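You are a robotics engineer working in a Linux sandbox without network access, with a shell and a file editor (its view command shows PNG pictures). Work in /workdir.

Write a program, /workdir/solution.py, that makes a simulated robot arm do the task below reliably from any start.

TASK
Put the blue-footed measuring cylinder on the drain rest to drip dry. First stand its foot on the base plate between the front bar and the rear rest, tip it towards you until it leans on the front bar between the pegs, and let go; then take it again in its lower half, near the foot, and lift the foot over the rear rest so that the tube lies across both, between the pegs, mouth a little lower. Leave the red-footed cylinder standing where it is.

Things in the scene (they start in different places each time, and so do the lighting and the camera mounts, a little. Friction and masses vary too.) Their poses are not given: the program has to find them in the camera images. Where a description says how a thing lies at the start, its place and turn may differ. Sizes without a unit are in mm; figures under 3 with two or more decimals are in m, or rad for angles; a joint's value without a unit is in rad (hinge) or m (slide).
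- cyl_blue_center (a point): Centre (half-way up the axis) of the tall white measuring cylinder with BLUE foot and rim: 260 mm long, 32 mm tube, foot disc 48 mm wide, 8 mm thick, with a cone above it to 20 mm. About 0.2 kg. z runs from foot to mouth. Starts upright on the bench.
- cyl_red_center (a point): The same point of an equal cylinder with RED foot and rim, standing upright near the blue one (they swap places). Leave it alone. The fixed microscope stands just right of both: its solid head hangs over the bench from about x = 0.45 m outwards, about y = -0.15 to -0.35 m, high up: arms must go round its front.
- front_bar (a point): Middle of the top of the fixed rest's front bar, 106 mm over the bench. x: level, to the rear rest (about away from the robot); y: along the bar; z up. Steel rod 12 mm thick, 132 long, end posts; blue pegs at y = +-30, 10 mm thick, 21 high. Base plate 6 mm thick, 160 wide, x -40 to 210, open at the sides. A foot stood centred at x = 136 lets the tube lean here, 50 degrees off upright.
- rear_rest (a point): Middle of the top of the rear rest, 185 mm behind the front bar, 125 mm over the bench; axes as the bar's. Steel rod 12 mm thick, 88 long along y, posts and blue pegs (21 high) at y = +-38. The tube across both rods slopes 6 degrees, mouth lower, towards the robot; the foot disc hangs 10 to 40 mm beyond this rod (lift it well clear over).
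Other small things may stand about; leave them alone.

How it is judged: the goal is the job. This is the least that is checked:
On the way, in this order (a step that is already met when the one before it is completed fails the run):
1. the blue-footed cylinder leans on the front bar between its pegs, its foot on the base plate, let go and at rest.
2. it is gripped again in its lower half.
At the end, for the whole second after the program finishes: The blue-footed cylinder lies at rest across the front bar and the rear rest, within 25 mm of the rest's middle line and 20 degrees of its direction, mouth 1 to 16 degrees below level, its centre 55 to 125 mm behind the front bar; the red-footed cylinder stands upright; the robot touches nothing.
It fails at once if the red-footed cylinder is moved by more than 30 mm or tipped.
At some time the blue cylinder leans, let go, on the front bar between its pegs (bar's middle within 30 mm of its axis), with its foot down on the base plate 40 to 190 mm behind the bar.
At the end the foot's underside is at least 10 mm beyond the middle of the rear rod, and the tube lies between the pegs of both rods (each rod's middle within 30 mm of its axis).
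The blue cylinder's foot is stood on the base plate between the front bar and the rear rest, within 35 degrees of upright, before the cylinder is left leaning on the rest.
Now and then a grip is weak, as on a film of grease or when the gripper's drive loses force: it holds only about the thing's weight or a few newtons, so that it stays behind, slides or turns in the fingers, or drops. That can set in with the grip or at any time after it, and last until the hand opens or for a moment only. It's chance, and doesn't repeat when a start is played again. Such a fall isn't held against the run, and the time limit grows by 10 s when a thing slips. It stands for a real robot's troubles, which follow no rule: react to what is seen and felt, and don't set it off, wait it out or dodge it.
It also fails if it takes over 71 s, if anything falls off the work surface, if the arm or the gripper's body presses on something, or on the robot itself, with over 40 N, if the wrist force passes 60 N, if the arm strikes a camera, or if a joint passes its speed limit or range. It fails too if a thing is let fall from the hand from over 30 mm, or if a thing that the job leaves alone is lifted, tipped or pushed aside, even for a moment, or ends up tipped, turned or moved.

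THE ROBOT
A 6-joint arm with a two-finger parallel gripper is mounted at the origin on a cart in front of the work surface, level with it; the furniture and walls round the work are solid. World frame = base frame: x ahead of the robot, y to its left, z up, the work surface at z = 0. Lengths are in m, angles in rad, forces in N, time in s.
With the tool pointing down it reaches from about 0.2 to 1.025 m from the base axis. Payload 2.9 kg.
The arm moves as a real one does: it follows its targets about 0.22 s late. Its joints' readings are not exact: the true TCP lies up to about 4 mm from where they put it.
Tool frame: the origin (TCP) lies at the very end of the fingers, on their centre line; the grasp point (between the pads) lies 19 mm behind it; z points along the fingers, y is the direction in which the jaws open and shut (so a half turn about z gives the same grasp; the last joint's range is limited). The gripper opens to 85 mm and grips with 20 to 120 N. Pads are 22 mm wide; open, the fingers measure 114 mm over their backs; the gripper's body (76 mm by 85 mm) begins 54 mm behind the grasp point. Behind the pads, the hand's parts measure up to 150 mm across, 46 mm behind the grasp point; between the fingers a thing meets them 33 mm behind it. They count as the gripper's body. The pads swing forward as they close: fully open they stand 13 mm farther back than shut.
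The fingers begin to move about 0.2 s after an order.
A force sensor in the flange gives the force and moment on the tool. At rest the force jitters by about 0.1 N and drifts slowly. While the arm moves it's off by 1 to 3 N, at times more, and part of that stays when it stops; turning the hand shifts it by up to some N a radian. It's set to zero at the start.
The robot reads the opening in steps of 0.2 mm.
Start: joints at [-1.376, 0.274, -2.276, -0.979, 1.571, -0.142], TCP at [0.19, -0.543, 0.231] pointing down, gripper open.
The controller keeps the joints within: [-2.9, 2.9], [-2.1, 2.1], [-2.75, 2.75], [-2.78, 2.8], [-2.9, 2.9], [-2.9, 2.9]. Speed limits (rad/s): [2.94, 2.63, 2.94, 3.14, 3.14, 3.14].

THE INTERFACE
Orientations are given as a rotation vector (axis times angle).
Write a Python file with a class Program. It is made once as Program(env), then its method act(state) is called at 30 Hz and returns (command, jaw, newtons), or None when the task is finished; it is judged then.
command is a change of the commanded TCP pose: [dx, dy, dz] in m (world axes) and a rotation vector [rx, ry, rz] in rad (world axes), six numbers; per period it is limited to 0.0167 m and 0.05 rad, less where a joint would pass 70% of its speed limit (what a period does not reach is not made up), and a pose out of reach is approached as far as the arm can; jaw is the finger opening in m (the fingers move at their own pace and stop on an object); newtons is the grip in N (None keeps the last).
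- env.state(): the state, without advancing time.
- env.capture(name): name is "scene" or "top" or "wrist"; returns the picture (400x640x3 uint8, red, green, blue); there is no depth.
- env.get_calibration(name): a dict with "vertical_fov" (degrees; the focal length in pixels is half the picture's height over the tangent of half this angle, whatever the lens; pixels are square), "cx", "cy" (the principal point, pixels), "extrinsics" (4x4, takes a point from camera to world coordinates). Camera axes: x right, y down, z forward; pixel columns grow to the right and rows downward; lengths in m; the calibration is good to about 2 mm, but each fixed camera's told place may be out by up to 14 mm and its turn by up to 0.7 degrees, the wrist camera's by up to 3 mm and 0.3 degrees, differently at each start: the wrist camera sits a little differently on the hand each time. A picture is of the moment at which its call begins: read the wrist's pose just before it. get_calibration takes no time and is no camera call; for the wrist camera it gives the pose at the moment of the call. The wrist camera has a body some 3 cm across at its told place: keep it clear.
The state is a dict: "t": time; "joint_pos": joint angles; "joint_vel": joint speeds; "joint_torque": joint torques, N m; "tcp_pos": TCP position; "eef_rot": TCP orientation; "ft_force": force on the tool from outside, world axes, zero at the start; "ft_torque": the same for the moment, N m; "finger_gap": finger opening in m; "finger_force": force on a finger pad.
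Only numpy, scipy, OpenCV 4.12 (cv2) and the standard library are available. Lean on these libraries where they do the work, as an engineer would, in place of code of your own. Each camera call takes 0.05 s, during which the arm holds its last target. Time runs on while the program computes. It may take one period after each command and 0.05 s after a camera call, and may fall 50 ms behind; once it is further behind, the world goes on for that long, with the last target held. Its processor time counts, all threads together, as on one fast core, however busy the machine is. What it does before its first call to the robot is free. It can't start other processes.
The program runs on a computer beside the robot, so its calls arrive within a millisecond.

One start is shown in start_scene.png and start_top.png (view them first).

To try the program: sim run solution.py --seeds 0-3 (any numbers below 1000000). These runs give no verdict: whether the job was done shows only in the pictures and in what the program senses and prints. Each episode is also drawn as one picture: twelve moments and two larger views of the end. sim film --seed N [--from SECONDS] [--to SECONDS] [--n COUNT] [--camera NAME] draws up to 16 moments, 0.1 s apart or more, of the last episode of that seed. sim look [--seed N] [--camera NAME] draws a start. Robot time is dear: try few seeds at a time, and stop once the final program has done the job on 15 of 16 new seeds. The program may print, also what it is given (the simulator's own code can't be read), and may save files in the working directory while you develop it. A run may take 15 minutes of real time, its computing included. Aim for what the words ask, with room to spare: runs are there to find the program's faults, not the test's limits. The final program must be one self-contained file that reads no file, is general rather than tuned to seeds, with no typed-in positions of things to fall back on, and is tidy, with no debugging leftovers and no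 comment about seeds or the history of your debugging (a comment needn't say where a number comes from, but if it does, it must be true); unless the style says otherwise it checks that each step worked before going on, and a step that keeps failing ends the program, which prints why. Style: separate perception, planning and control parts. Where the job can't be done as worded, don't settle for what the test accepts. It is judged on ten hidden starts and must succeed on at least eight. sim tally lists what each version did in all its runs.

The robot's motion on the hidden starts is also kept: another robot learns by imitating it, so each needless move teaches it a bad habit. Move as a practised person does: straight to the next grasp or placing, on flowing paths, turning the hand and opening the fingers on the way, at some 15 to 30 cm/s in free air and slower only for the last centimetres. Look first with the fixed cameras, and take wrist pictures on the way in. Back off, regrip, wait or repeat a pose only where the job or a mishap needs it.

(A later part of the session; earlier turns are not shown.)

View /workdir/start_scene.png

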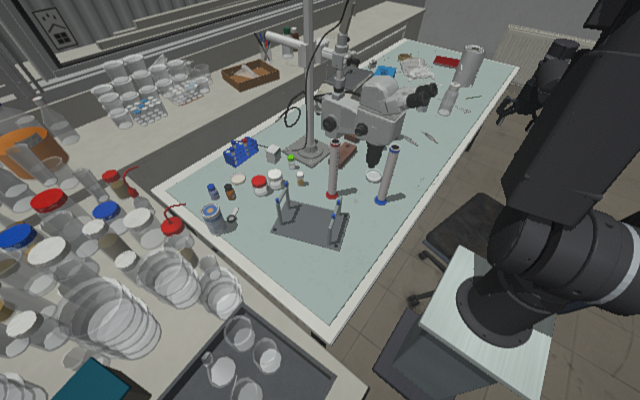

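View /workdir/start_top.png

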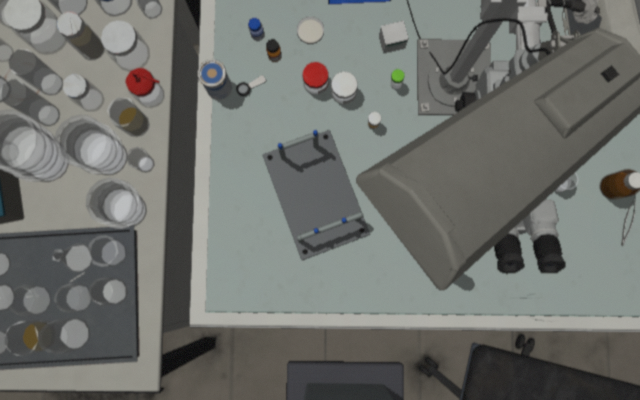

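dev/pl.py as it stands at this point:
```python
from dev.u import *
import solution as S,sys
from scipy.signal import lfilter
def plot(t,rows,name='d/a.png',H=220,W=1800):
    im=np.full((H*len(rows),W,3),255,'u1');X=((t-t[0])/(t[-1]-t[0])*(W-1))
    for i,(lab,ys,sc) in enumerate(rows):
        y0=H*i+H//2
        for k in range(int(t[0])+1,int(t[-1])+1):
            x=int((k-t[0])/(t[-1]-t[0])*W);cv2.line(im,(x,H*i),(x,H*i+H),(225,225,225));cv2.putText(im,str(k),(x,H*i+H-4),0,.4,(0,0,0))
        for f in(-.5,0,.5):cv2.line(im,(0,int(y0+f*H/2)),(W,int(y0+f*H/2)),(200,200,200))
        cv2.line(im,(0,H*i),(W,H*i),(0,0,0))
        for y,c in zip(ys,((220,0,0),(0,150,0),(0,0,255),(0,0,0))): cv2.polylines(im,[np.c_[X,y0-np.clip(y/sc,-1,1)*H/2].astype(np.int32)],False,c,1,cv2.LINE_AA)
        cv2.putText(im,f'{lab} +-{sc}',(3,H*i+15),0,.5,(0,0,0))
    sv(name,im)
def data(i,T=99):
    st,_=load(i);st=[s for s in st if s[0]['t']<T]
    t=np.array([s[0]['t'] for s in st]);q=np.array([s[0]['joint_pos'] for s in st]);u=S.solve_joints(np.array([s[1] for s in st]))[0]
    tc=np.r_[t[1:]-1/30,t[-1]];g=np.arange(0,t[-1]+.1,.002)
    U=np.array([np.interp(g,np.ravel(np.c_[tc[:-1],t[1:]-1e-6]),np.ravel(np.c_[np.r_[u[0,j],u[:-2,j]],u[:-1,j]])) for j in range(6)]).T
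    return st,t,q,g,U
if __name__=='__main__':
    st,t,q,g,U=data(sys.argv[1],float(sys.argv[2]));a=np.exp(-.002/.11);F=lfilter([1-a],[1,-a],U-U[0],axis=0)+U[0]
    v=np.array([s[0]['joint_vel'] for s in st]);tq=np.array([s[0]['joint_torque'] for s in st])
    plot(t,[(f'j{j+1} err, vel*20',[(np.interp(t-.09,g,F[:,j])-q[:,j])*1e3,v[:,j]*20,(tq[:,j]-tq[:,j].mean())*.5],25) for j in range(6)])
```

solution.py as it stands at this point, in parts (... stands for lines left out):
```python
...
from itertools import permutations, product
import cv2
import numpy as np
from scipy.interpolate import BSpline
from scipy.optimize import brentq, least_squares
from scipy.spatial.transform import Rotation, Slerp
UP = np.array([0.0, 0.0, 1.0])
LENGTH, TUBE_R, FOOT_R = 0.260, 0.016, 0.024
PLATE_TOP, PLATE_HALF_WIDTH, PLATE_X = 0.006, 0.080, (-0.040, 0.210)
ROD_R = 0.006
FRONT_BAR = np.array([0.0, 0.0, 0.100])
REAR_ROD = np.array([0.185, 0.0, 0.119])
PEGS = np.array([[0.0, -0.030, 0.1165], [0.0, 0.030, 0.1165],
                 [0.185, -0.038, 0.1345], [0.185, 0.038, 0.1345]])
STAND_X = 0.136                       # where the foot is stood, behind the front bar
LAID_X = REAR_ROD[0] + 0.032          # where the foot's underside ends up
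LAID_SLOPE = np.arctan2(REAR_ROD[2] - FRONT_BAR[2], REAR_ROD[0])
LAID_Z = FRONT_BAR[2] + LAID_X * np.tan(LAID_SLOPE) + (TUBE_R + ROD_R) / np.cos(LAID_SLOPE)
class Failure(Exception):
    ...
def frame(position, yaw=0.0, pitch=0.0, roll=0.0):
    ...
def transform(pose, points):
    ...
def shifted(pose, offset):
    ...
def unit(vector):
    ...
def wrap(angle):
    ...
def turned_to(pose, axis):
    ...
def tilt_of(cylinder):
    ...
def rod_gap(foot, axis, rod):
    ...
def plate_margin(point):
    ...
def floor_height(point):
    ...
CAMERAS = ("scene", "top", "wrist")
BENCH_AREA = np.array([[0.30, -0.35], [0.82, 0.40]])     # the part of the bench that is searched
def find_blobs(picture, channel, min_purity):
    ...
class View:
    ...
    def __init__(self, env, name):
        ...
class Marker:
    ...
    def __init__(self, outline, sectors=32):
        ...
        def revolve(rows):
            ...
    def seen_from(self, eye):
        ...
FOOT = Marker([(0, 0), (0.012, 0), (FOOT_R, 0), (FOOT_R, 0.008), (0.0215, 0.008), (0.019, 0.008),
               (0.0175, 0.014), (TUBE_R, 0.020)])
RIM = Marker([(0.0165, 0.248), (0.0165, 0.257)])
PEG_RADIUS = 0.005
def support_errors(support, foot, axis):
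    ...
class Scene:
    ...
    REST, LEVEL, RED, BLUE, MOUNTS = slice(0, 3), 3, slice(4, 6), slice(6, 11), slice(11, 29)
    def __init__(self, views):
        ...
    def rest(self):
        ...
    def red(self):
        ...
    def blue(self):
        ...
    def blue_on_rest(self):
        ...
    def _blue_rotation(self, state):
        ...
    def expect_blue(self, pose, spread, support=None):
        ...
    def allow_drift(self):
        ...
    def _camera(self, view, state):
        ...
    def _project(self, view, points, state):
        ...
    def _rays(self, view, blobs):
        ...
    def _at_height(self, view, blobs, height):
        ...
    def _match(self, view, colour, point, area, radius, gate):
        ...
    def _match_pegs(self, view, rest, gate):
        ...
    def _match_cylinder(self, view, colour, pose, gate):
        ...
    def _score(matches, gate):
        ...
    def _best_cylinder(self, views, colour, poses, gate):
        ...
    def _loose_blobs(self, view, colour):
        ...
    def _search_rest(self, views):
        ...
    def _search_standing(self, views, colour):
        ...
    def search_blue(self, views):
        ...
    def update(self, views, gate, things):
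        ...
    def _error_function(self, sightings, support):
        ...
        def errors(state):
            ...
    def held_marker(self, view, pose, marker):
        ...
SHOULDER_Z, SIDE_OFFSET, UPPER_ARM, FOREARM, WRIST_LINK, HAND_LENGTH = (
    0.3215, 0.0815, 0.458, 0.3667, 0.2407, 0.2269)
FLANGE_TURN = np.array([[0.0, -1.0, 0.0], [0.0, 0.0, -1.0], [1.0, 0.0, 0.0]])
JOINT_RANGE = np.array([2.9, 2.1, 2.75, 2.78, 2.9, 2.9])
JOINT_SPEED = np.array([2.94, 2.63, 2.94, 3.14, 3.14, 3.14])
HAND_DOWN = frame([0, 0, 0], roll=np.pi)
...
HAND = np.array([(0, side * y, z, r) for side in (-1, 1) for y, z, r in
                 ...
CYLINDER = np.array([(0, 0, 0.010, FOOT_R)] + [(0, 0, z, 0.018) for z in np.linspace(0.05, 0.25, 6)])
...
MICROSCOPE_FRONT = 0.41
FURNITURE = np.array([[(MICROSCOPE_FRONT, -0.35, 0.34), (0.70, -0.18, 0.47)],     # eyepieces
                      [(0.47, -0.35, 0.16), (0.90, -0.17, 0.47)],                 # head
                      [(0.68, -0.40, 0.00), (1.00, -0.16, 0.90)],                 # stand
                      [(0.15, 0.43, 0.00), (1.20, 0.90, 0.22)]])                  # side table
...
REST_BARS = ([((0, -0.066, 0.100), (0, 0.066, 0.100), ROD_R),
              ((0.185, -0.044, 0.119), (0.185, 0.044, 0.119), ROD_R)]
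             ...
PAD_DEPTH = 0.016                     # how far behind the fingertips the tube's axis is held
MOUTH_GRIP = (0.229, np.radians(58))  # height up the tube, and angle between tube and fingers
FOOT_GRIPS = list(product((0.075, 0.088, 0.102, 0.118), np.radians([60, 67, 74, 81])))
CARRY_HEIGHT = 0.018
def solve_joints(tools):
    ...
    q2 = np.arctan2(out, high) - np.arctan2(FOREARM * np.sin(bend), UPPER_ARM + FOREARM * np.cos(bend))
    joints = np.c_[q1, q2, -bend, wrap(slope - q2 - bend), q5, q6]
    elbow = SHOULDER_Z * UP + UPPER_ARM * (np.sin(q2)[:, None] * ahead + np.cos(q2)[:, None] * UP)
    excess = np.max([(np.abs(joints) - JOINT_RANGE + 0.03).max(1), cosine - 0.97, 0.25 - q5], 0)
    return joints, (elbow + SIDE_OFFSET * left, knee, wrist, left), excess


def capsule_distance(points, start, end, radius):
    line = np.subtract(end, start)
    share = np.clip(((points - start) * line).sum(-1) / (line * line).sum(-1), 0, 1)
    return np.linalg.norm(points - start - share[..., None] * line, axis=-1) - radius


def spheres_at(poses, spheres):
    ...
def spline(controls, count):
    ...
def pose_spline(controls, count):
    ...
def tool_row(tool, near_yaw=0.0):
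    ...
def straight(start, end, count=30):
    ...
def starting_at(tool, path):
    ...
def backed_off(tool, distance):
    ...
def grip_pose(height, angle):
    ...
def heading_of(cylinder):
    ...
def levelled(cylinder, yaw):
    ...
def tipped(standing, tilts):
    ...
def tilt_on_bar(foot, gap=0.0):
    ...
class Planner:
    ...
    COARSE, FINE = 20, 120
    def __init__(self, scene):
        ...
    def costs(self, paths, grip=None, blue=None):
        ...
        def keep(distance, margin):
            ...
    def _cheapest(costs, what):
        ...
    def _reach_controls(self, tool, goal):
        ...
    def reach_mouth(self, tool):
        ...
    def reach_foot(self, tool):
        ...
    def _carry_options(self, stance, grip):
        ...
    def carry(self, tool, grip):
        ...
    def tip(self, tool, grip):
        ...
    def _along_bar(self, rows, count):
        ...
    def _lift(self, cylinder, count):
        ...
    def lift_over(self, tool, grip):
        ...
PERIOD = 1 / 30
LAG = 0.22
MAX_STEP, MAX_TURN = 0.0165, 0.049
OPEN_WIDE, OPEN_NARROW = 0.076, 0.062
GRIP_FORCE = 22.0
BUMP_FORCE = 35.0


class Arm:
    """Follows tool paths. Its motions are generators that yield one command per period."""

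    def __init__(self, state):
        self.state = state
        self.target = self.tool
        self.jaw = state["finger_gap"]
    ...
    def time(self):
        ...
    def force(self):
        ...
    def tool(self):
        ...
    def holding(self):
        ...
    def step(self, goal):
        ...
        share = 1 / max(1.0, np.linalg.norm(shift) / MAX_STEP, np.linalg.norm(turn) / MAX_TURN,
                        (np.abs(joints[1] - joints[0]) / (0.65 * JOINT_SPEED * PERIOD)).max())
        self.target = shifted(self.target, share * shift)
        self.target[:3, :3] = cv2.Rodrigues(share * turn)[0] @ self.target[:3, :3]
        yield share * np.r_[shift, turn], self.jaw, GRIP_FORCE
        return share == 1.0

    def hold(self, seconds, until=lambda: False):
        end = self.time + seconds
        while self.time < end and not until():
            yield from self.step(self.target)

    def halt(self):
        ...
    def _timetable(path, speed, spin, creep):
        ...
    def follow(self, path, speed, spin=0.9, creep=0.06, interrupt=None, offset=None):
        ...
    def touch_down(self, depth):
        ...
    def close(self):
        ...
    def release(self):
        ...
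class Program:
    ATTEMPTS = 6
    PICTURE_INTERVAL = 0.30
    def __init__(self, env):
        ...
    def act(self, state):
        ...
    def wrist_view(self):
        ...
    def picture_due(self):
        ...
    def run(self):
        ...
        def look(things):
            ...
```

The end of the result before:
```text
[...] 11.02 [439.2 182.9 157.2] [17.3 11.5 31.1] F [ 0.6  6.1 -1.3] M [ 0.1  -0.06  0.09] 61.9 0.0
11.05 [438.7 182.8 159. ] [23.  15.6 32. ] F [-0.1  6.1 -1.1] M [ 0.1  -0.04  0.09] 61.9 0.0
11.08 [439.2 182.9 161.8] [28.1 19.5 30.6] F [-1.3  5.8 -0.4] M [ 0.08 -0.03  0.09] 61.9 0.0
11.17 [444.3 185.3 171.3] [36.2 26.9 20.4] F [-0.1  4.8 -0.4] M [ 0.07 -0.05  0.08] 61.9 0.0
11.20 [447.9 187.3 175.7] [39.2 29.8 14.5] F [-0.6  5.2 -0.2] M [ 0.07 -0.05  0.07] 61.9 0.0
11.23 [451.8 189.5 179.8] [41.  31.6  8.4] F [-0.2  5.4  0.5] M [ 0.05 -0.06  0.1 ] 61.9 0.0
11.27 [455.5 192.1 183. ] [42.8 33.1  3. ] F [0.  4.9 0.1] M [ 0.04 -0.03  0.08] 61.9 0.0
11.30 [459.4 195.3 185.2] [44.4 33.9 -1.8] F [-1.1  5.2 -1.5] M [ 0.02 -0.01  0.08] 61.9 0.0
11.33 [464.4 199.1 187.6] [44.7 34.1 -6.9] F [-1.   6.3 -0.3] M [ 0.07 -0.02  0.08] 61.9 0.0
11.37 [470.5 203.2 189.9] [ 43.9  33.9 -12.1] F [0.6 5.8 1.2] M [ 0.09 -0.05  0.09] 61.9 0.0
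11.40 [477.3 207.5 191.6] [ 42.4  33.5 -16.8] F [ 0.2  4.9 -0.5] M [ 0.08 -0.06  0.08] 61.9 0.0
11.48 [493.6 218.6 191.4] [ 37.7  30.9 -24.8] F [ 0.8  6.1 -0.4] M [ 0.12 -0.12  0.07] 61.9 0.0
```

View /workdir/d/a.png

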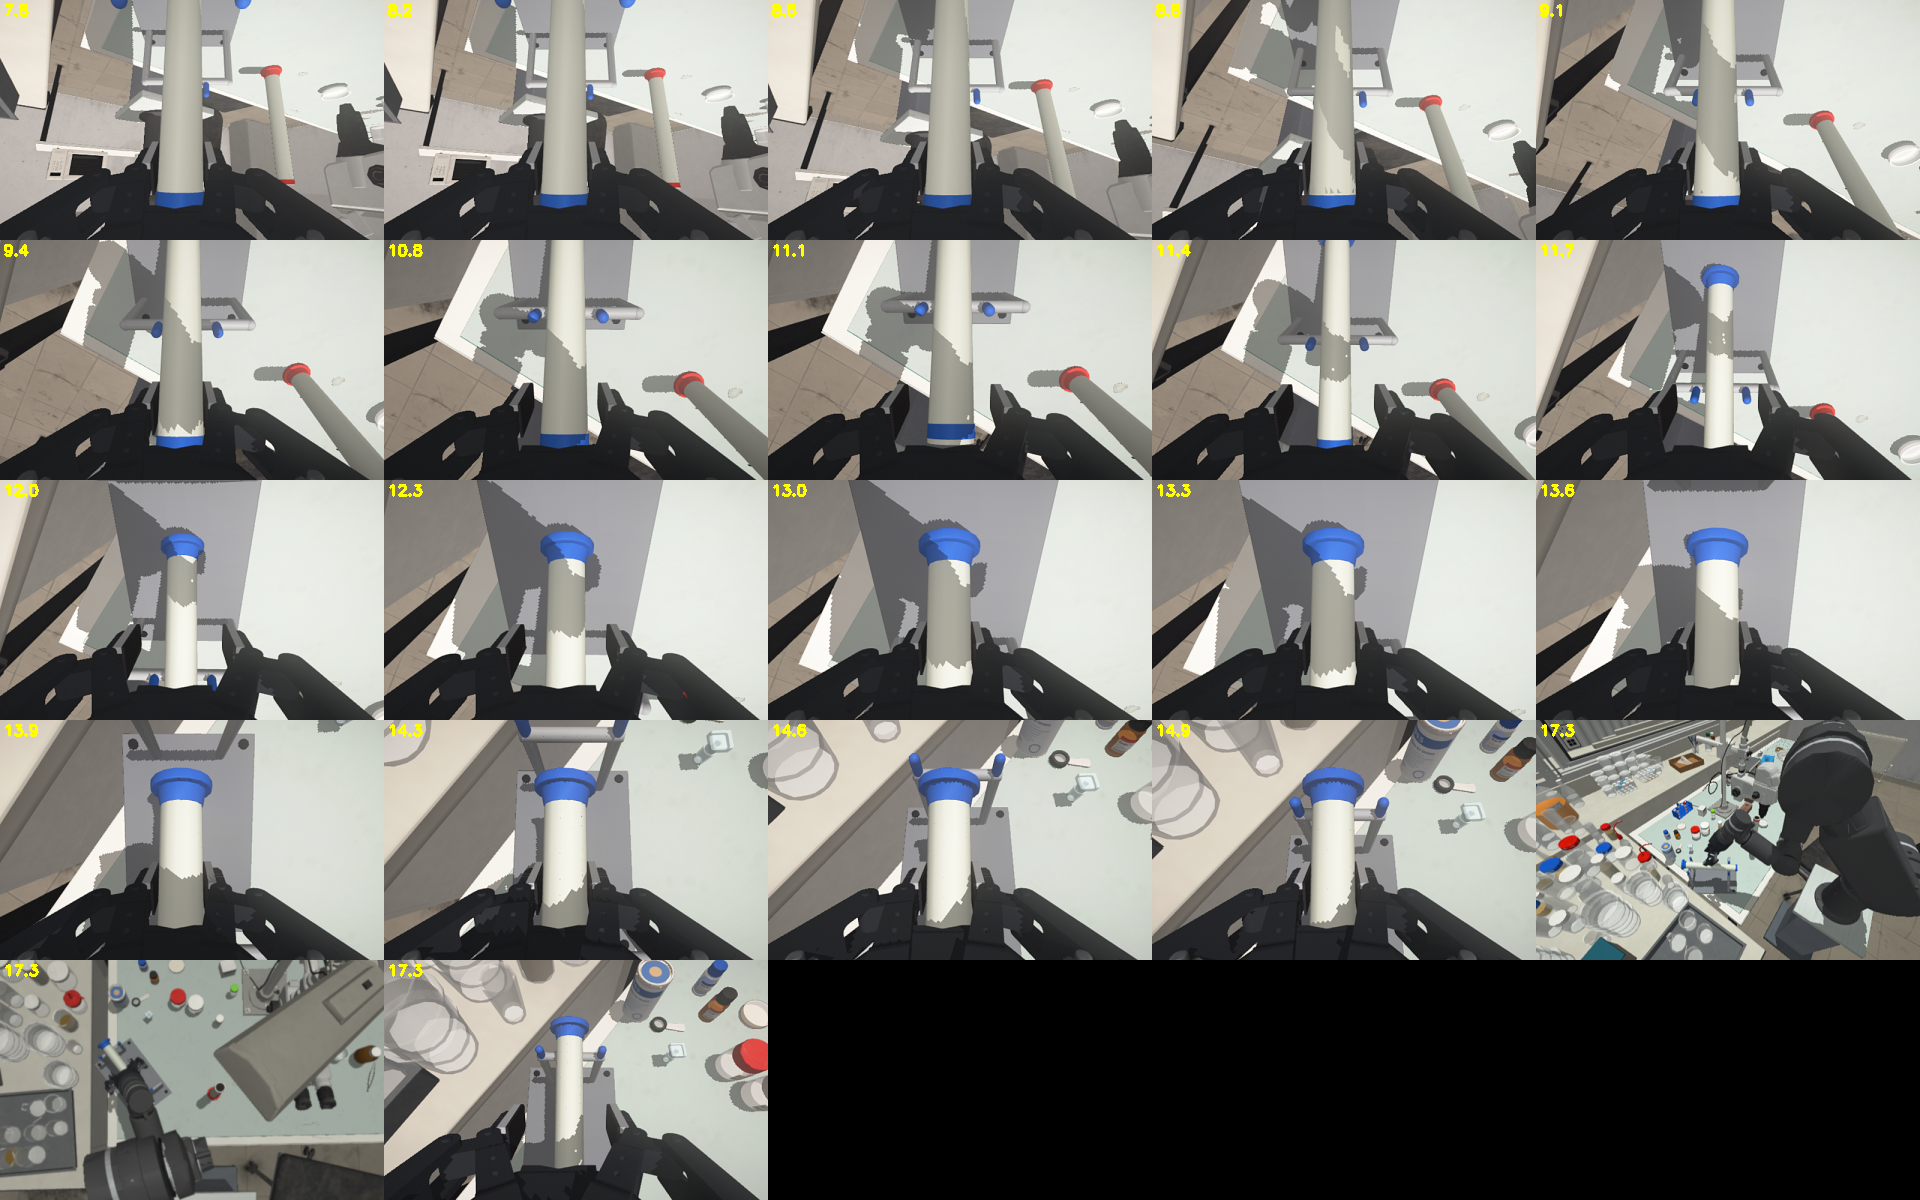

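```bash
cd /workdir; sed -i 's/,(tq\[:,j\]-tq\[:,j\].mean())\*.5\]/]/; s/-q\[:,j\])\*1e3,v\[:,j\]\*20/-q[:,j]-.015*v[:,j])*1e3,v[:,j]*20/' dev/pl.py; python3 -m dev.pl 3701 19; python3 -c "
from dev.u import *
trace('3701',12.9,16.6,2)"
```

View /workdir/d/a.png

```text
12.90 [533.3 251.   58.2] [-1.1  1.  -1.5] F [2.5 6.9 1.1] M [ 0.12 -0.4   0.16] 31.2 23.1
12.97 [533.3 251.2  58.1] [-1.1  0.8 -0.8] F [2.6 5.2 1.5] M [-0.14 -0.46  0.21] 31.2 23.1
13.08 [533.2 251.4  58. ] [-0.9  0.5  3. ] F [2.2 4.7 1.7] M [-0.21 -0.4   0.2 ] 31.2 23.1
13.15 [533.2 251.4  58.1] [-0.7  0.6  6.3] F [ 2.3  6.  -1. ] M [ 0.17 -0.51  0.15] 31.2 22.9
13.22 [533.8 251.7  59.1] [-1.2  0.3  9.3] F [ 1.7  6.3 -2.1] M [ 0.34 -0.36  0.07] 31.2 22.7
13.28 [534.  252.4  60.8] [-1.1 -0.3 12. ] F [ 2.3  6.9 -3. ] M [ 0.24 -0.34  0.12] 31.2 22.7
13.40 [532.7 254.4  65.5] [ 0.6 -2.1 12.4] F [ 1.3  5.5 -2.6] M [ 0.26 -0.29  0.07] 31.2 22.7
13.47 [531.4 254.2  68.4] [ 2.5 -1.6 14.8] F [ 1.2  6.1 -2.6] M [ 0.25 -0.25  0.09] 31.2 22.8
13.53 [532.5 254.7  72.7] [ 1.9 -1.9 13.8] F [ 0.2  5.7 -4. ] M [ 0.17 -0.15  0.08] 31.2 22.7
13.60 [534.8 255.7  78.1] [ 0.2 -2.5 11.6] F [ 0.9  5.5 -2.3] M [ 0.16 -0.19  0.08] 31.2 22.7
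13.72 [534.  255.3  83.4] [ 1.8 -1.6 10.3] F [-0.4  5.8 -2.8] M [ 0.07 -0.06  0.1 ] 31.2 22.7
13.78 [532.4 254.6  84.4] [ 4.5 -0.3 13.8] F [-0.3  5.  -3.9] M [0.02 0.05 0.09] 31.2 22.6
13.85 [533.5 255.2  88. ] [ 4.3 -0.3 13.3] F [ 0.1  6.4 -4.2] M [0.01 0.04 0.1 ] 31.2 22.6
13.92 [536.3 256.5  93.8] [ 2.5 -1.  10.7] F [-0.   5.8 -1.7] M [0.   0.03 0.09] 31.2 22.7
14.03 [537.2 257.   98.9] [ 3.1 -0.6 10. ] F [-0.4  5.3 -1.4] M [-0.07  0.09  0.1 ] 31.2 22.7
14.10 [536.4 256.8  99.4] [ 6.1  1.1 15.1] F [-1.   5.4 -2.8] M [-0.16  0.21  0.08] 31.2 22.6
14.17 [537.6 257.6 103. ] [ 7.5  2.1 16.1] F [ 0.2  5.4 -0.8] M [-0.16  0.21  0.1 ] 31.2 22.6
14.23 [540.4 259.2 109.6] [ 9.   3.4 15.2] F [-1.1  5.   0.3] M [-0.17  0.2   0.08] 31.2 22.7
14.35 [543.3 261.3 116.1] [17.8  9.6 18.6] F [-0.8  4.4 -0.3] M [-0.22  0.23  0.08] 31.2 22.7
14.42 [542.8 261.9 116.4] [25.7 14.4 22. ] F [-2.1  4.2 -3.1] M [-0.33  0.42  0.09] 31.2 22.7
14.48 [545.1 264.2 119.3] [31.3 17.8 21.3] F [-3.4  4.5 -2.5] M [-0.35  0.44  0.09] 31.2 22.7
14.55 [551.  268.4 123.4] [33.3 19.3 18.2] F [-2.9  5.  -1.5] M [-0.29  0.45  0.11] 31.2 22.7
14.67 [565.6 274.9 129.9] [29.4 20.7 11.3] F [-0.6  4.   0.2] M [-0.32  0.29  0.03] 31.2 22.7
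14.73 [572.4 279.  132.4] [27.  19.8  7.5] F [-2.3  3.8  0.3] M [-0.32  0.37  0.07] 31.2 22.7
14.80 [578.2 283.8 131.4] [24.7 17.5  6.5] F [-1.5  3.8 -1.5] M [-0.39  0.45  0.06] 31.2 22.7
14.87 [584.2 289.6 131.6] [21.  13.4  3.4] F [-2.3  4.4 -1.1] M [-0.35  0.44  0.1 ] 31.2 22.7
14.98 [594.  296.7 132.5] [12.7  7.3 -3.5] F [-0.6  3.6 -0.7] M [-0.32  0.37  0.06] 31.2 22.7
15.05 [597.5 299.5 132.3] [ 9.   4.5 -5.1] F [-2.1  5.  -0.3] M [-0.3   0.34  0.08] 31.2 22.7
15.12 [599.6 301.  129.5] [ 7.   3.  -2.7] F [-2.3  3.7 -0.4] M [-0.31  0.35  0.07] 31.2 22.7
15.18 [600.8 302.  126.3] [5.7 2.  0.5] F [-1.1  4.5 -1.8] M [-0.33  0.37  0.07] 31.2 22.7
15.25 [601.6 302.8 124.9] [4.9 1.2 1.2] F [-1.1  5.  -2.1] M [-0.29  0.37  0.08] 31.2 22.7
15.32 [602.4 303.1 124.3] [4.1 0.9 1.2] F [-1.1  5.1 -2.1] M [-0.31  0.37  0.07] 31.2 22.7
15.38 [603.4 303.2 124.3] [3.1 0.8 0.5] F [-0.7  4.  -1. ] M [-0.29  0.37  0.06] 31.2 22.7
15.45 [604.4 303.3 124.5] [ 2.1  0.7 -0.4] F [-1.1  4.  -0.8] M [-0.29  0.34  0.06] 31.2 22.7
15.52 [605.1 303.4 124.5] [ 1.4  0.6 -1. ] F [-1.1  4.3 -1.4] M [-0.3   0.36  0.06] 31.2 22.7
15.58 [605.7 303.4 124.6] [ 0.8  0.6 -1.8] F [-1.8  3.7 -1.7] M [-0.3   0.35  0.09] 31.2 22.7
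15.65 [606.1 303.5 124.9] [ 0.4  0.5 -2.7] F [-1.7  4.1 -1.8] M [-0.3   0.36  0.07] 31.2 22.7
15.72 [606.5 303.6 125.1] [-0.   0.4 -3.7] F [-1.5  4.4 -1.7] M [-0.3   0.36  0.07] 31.2 22.7
15.78 [606.9 303.7 125.3] [-0.4  0.3 -4.5] F [-2.2  4.5 -2.1] M [-0.3   0.37  0.08] 31.2 22.7
15.85 [607.2 303.8 125.6] [-0.7  0.2 -5.4] F [-2.1  4.7 -1.4] M [-0.3   0.38  0.09] 31.2 22.7
15.92 [607.5 303.9 125.8] [-1.   0.1 -6.3] F [-2.1  5.  -1.2] M [-0.29  0.33  0.1 ] 31.2 22.7
15.98 [607.6 303.9 125. ] [-1.   0.1 -6.2] F [-2.3  4.4 -1.1] M [-0.3   0.34  0.08] 31.2 22.7
16.05 [607.3 303.9 123.4] [-0.8  0.1 -5.3] F [-2.1  4.4 -0.6] M [-0.31  0.34  0.07] 31.2 22.7
16.12 [607.1 303.8 122.1] [-0.6  0.2  0. ] F [-1.1  4.1  8.4] M [ 0.19 -0.35  0.05] 31.2 23.4
16.18 [607.3 303.9 121.8] [-0.8  0.1  0.3] F [-10.    1.2  21.2] M [0.38 0.11 0.29] 31.2 24.7
16.25 [607.4 303.9 121.7] [-0.8  0.1  0.3] F [-10.3   0.8  22.9] M [0.48 0.05 0.31] 31.2 25.0
16.32 [607.4 303.9 121.7] [-0.8  0.1  0.4] F [-9.8  1.4 22.8] M [ 0.49 -0.    0.29] 31.2 25.0
16.38 [607.4 303.9 121.6] [-0.8  0.1  0.5] F [-1.5  3.8  1.7] M [-0.24  0.25  0.07] 34.9 0.0
16.45 [607.3 303.9 121.5] [-1.4 -0.3  1.8] F [-1.5  4.2  2. ] M [-0.22  0.25  0.08] 44.5 0.0
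16.52 [607.2 303.8 120.8] [-2.8 -1.4  5.7] F [-2.   4.2  1.6] M [-0.22  0.25  0.08] 54.3 0.0
16.58 [607.1 303.8 120.3] [-5.3 -3.3 11.6] F [-1.7  4.4  1.3] M [-0.24  0.27  0.09] 61.7 0.0
```

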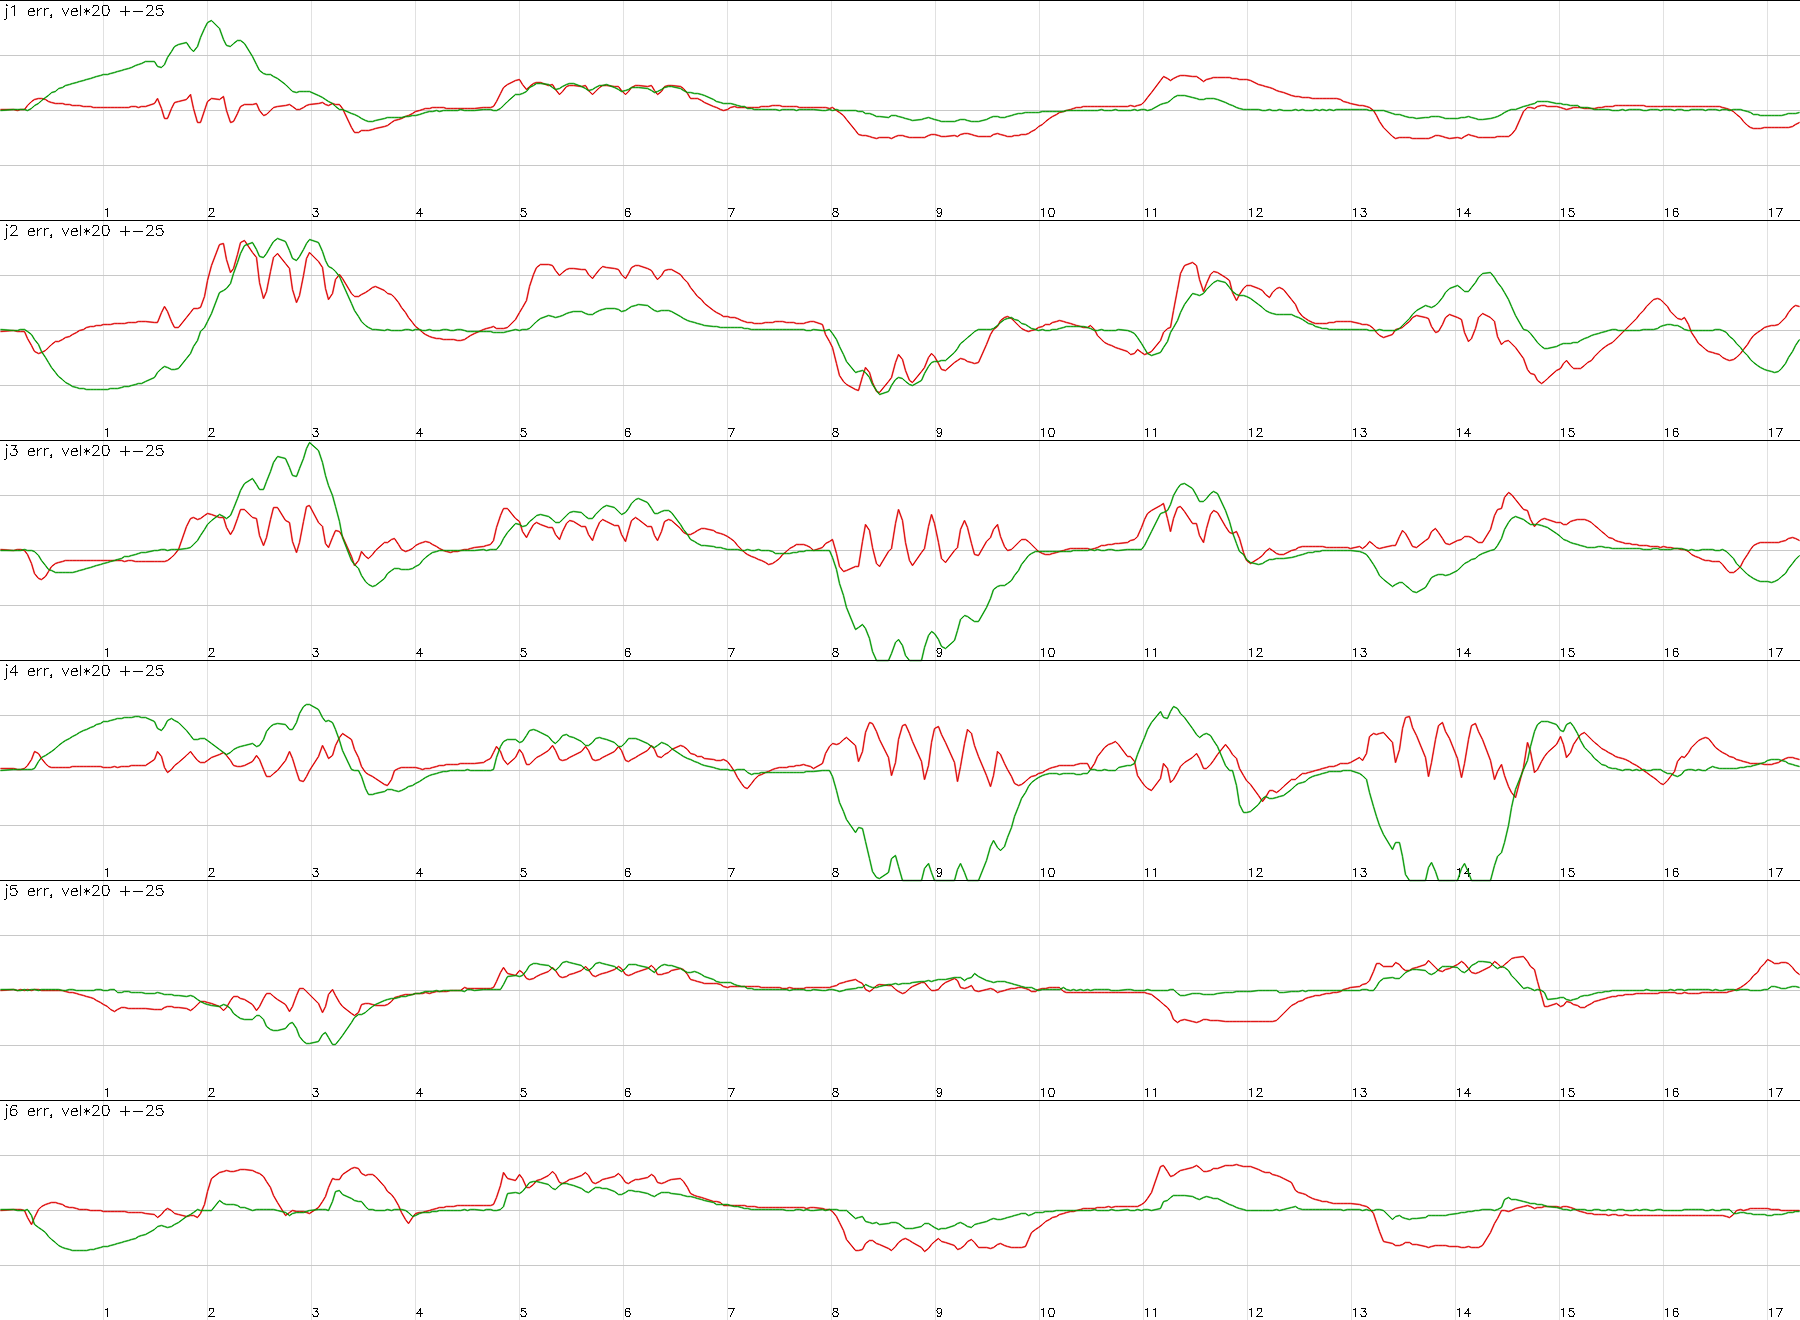

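```bash
cd /workdir; cat > dev/sid2.py <<'E'
from dev.pl import *
from scipy.optimize import differential_evolution
from multiprocessing import Pool
D=[data(a.split(':')[0],float(a.split(':')[1])) for a in sys.argv[1:]]
h=.008
def sim(P,j,d,mode):
    st,t,q,g,U=d;P=np.array(P).reshape(10,-1);dl,tau,f,tv,k,v0,I0,n,w,Is=P
    G=np.arange(0,t[-1]+h,h);Ud=np.array([np.interp(G-x,g,U[:,j]) for x in dl]).T
    V=np.array([s[0]['joint_vel'] for s in st]);V=np.interp(G,t,np.abs(V).max(1) if mode==0 else np.abs(V[:,j]))
    r=Ud[0].copy();x=r.copy();v=0*x;I=Is.copy();out=np.empty_like(Ud);a=1-np.exp(-h/tau);c=1-np.exp(-h/w)
    for i in range(len(G)):
        dr=(Ud[i]-r)*a;r=r+dr;e=r-x+I;v=v+((e-np.clip(e,-f,f))/tv-v)*c;x=x+v*h
        I=np.clip(I+h*k*(r-x)/(1+(V[i]/v0)**n),-I0,I0);out[i]=x
    i=(t/h).astype(int);w=(t/h-i)[:,None];return out[i]*(1-w)+out[np.minimum(i+1,len(G)-1)]*w-q[:,j:j+1]
def fit(a):
    j,mode=a
    r=differential_evolution(lambda P:np.sqrt(np.mean(np.vstack([sim(P,j,d,mode) for d in D])**2,0)),[(.02,.15),(.03,.17),(0,.012),(.012,.09),(0,20),(.002,.6),(.002,.03),(1,8),(.002,.08),(-.01,.01)],vectorized=True,updating='deferred',maxiter=250,popsize=10,polish=False,seed=0)
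    return r.x,r.fun
R_=Pool(4).map(fit,[(j,m) for m in(0,1) for j in range(6)])
for x,f in R_:print(x,f*1e3)
plot(D[0][1],[(f'j{j+1}',[sim(R_[j][0],j,D[0],0)[:,0]*1e3,sim(R_[j+6][0],j,D[0],1)[:,0]*1e3],10) for j in range(6)])
E
time python3 -m dev.sid2 3701:19
```

```text
[ 0.0582  0.098   0.0034  0.0682  4.8416  0.2063  0.0033  7.967   0.019  -0.0019] 0.646761082282583
[ 0.0567  0.1054  0.0061  0.0648  2.9698  0.2199  0.0094  7.8175  0.0472 -0.0023] 1.507949615308594
[0.0458 0.1207 0.0044 0.0583 2.9236 0.2042 0.0045 7.0181 0.0556 0.001 ] 1.0636980435217531
[ 0.0588  0.1144  0.003   0.049   2.4107  0.2066  0.0108  7.9956  0.004  -0.0019] 1.1091212650907047
[ 0.0853  0.1273  0.0036  0.0121 19.4488  0.173   0.018   5.3101  0.0025  0.0002] 0.772475660339286
[ 0.0822  0.1252  0.0044  0.0177  4.8448  0.2347  0.0227  7.8658  0.0049 -0.0021] 0.5777989523015953
[ 0.0623  0.075   0.0094  0.0862 10.7599  0.0913  0.0065  5.4698  0.0034  0.002 ] 2.5367913762240315
[ 0.0984  0.0593  0.0064  0.0676  3.5818  0.051   0.0098  6.0034  0.0036 -0.0078] 2.4833086788330236
[0.0466 0.1138 0.0038 0.064  0.708  0.2022 0.0143 7.622  0.0481 0.0008] 1.6966062738299332
[ 0.05    0.1116  0.003   0.0611  2.4449  0.1262  0.0037  6.5218  0.0117 -0.003 ] 1.4016545277280568
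[0.0768 0.1338 0.0037 0.0178 0.9965 0.1236 0.0205 1.0098 0.0042 0.0038] 1.148785741031503
[ 0.0324  0.1632  0.0035  0.0445  0.2943  0.513   0.0065  6.501   0.0528 -0.0047] 2.5749491478883617

real	0m41.777s
user	2m19.887s
sys	0m0.332s
```

```bash
cd /workdir; python3 - <<'E'
s=open('solution.py').read()
def rep(a,b):
    global s
    assert s.count(a)==1,a
    s=s.replace(a,b)
rep('''def capsule_distance(''','''def tool_at(joints):
    """The tool's pose for joint angles."""
    q1, q2, q3, q4, q5, q6 = joints
    links = frame([(0, 0, SHOULDER_Z), (0, SIDE_OFFSET, UPPER_ARM), (0, 0, FOREARM),
                   (0, 0, WRIST_LINK), (0, -HAND_LENGTH, 0)], [q1, 0, 0, q5, 0], [q2, -q3, q4, -q6, 0])
    links[-1, :3, :3] = FLANGE_TURN
    return np.linalg.multi_dot(links)


def capsule_distance(''')
a=s.index("class Arm:");b=s.index("    def hold(self")
s=s[:a]+'''class FrictionTrim:
    """Joint offsets that make up for the servos' friction, which otherwise costs some 6 mm.

    Each joint is modelled as a delay, a first-order lag and a dead band. The offset is the dead
    band in the direction of travel plus whatever the model fails to explain.
    """

    DELAY, SMOOTHING, MEMORY = 0.105, 0.115, 0.10
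    DEAD_BAND = np.array([0.0034, 0.0061, 0.0044, 0.0030, 0.0036, 0.0044])
    LIMIT = 0.012

    def __init__(self, time, joints):
        self.time = time
        self.sent = [(time - self.DELAY, joints)]
        self.wanted, self.smoothed, self.modelled = joints, joints, joints
        self.direction, self.unexplained = np.zeros(6), np.zeros(6)

    def observe(self, time, joints):
        times, history = map(np.array, zip(*self.sent))
        for moment in np.arange(self.time + PERIOD / 4, time, PERIOD / 2):
            arrived = history[max(np.searchsorted(times, moment - self.DELAY) - 1, 0)]
            self.smoothed = arrived + (self.smoothed - arrived) * np.exp(-PERIOD / 2 / self.SMOOTHING)
            self.modelled = np.clip(self.modelled, self.smoothed - self.DEAD_BAND,
                                    self.smoothed + self.DEAD_BAND)
            self.unexplained += (self.modelled - joints - self.unexplained) * 0
        self.unexplained += (self.modelled - joints - self.unexplained) * min((time - self.time) / self.MEMORY, 0.6)
        self.time = time

    def trimmed(self, wanted):
        self.direction = np.clip(self.direction + (wanted - self.wanted) / 0.0005, -1, 1)
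        self.wanted = wanted
        return wanted + self.direction * self.DEAD_BAND * FF + IMC * np.clip(self.unexplained, -self.LIMIT, self.LIMIT)

FF = IMC = 1

class Arm:
    """Follows tool paths. Its motions are generators that yield one command per period."""

    def __init__(self, state):
        self.state = state
        self.target = self.commanded = self.tool
        self.trim = FrictionTrim(self.time, np.array(state["joint_pos"]))
        self.jaw = state["finger_gap"]
        self.paused = 0.0

    @property
    def time(self):
        return self.state["t"] + self.paused

    @property
    def force(self):
        return np.array(self.state["ft_force"])

    @property
    def tool(self):
        pose = frame(self.state["tcp_pos"])
        pose[:3, :3] = Rotation.from_rotvec(self.state["eef_rot"]).as_matrix()
        return pose

    @property
    def holding(self):
        return abs(self.state["finger_gap"] - 2 * TUBE_R) < 0.008

    def step(self, goal):
        """Commands a pose, as far as the controller takes it in one period; returns whether it did."""
        self.target = goal
        self.trim.observe(self.state["t"], self.state["joint_pos"])
        joints, last = self.trim.trimmed(solve_joints(goal[None])[0][0]), self.trim.sent[-1][1]
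        trimmed = tool_at(joints)
        shift = (trimmed - self.commanded)[:3, 3]
        turn = cv2.Rodrigues(trimmed[:3, :3] @ self.commanded[:3, :3].T)[0].ravel()
        share = 1 / max(1.0, np.linalg.norm(shift) / MAX_STEP, np.linalg.norm(turn) / MAX_TURN,
                        (np.abs(joints - last) / (0.65 * JOINT_SPEED * PERIOD)).max())
        self.commanded = shifted(self.commanded, share * shift)
        self.commanded[:3, :3] = cv2.Rodrigues(share * turn)[0] @ self.commanded[:3, :3]
        self.trim.sent = self.trim.sent[-8:] + [(self.time + PERIOD / 2, last + share * (joints - last))]
        yield share * np.r_[shift, turn], self.jaw, GRIP_FORCE
        return share == 1.0

'''+s[b:]
open('solution.py','w').write(s)
E
cat > dev/osim.py <<'E'
from dev.off import *
PAR=np.array([[0.0582,0.098,0.0034,0.0682,4.8,0.019],[0.0567,0.1054,0.0061,0.0648,3,0.0472],[0.0458,0.1207,0.0044,0.0583,2.9,0.0556],[0.0588,0.1144,0.003,0.049,2.4,0.004],[0.0853,0.1273,0.0036,0.0121,4,0.0025],[0.0822,0.1252,0.0044,0.0177,4,0.0049]]).T
class Plant:
    def __init__(s,q,fs=1):
        s.t=0;s.q=q.copy();s.r=q.copy();s.v=q*0;s.I=q*0;s.H=[(0,q.copy())];s.T=S.tool_at(q);s.fs=fs
    def state(s):
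        T=S.tool_at(s.q);return dict(t=s.t,joint_pos=s.q.copy(),tcp_pos=T[:3,3],eef_rot=R.from_matrix(T[:3,:3]).as_rotvec(),ft_force=np.zeros(3),finger_gap=.032)
    def run(s,c,T=1/30):
        s.T=S.shifted(s.T,c[:3]);s.T[:3,:3]=R.from_rotvec(c[3:]).as_matrix()@s.T[:3,:3]
        s.H=s.H[-10:]+[(s.t+T,S.solve_joints(s.T[None])[0][0])];ts,us=map(np.array,zip(*s.H));dl,tau,f,tv,k,w=PAR;f=f*s.fs;h=T/6
        for i in range(6):
            s.t+=h;u=np.array([np.interp(s.t-dl[j],ts,us[:,j]) for j in range(6)])
            s.r+=(u-s.r)*(1-np.exp(-h/tau));e=s.r-s.q+s.I;s.v+=((e-np.clip(e,-f,f))/tv-s.v)*(1-np.exp(-h/w));s.q+=s.v*h
            s.I+=h*k*(s.r-s.q)*(np.abs(s.v).max()<.2)
def go(arm,pl,gen):
    out=[]
    for c in gen: pl.run(c[0]);arm.state=pl.state();out.append(arm.tool)
    return np.array(out)
if __name__=='__main__':
 for FF,IMC,fs in((0,0,1),(0,1,1),(1,1,1),(1,1,.6),(1,1,1.4),(1,0,1)):
  S.FF,S.IMC=FF,IMC;print(FF,IMC,fs)
  for k in(2,3):
    g=pickle.load(open(f'd/g{k}.pk','rb'));e=Env(g);sc=S.Scene([S.View(e,'scene'),S.View(e,'top')]);P=S.Planner(sc)
    pl=Plant(g['st']['joint_pos'],fs);arm=S.Arm(pl.state());grip=S.grip_pose(*S.MOUTH_GRIP);ir=np.linalg.inv(sc.rest)
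    go(arm,pl,arm.follow(P.reach_mouth(arm.target),.3));go(arm,pl,arm.hold(.5));e0=(arm.tool-arm.target)[:3,3]*1e3
    def low(T):
        c=ir@T@np.linalg.inv(grip);return ((c[:,2,3]-.024*np.hypot(c[:,0,2],c[:,1,2])-.006)*1e3).round().astype(int)
    a=go(arm,pl,arm.follow(P.carry(arm.target,grip),.22));b=go(arm,pl,arm.hold(.5));print(' ',e0.round(1),low(a)[::4],low(b)[::2])
    a=go(arm,pl,arm.follow(P.tip(arm.target,grip),.18));b=go(arm,pl,arm.hold(.6));print('      tip',low(a)[::3]-4,low(b)[::2]-4)
E
python3 -m dev.osim
```

```text
0 0 1
Traceback (most recent call last):
  File "/workdir/dev/osim.py", line 24, in <module>
    pl=Plant(g['st']['joint_pos'],fs);arm=S.Arm(pl.state());grip=S.grip_pose(*S.MOUTH_GRIP);ir=np.linalg.inv(sc.rest)
                                          ~~~~~^^^^^^^^^^^^
  File "/workdir/solution.py", line 767, in __init__
    self.trim = FrictionTrim(self.time, np.array(state["joint_pos"]))
                             ^^^^^^^^^
  File "/workdir/solution.py", line 773, in time
    return self.state["t"] + self.paused
                             ^^^^^^^^^^^
AttributeError: 'Arm' object has no attribute 'paused'
```

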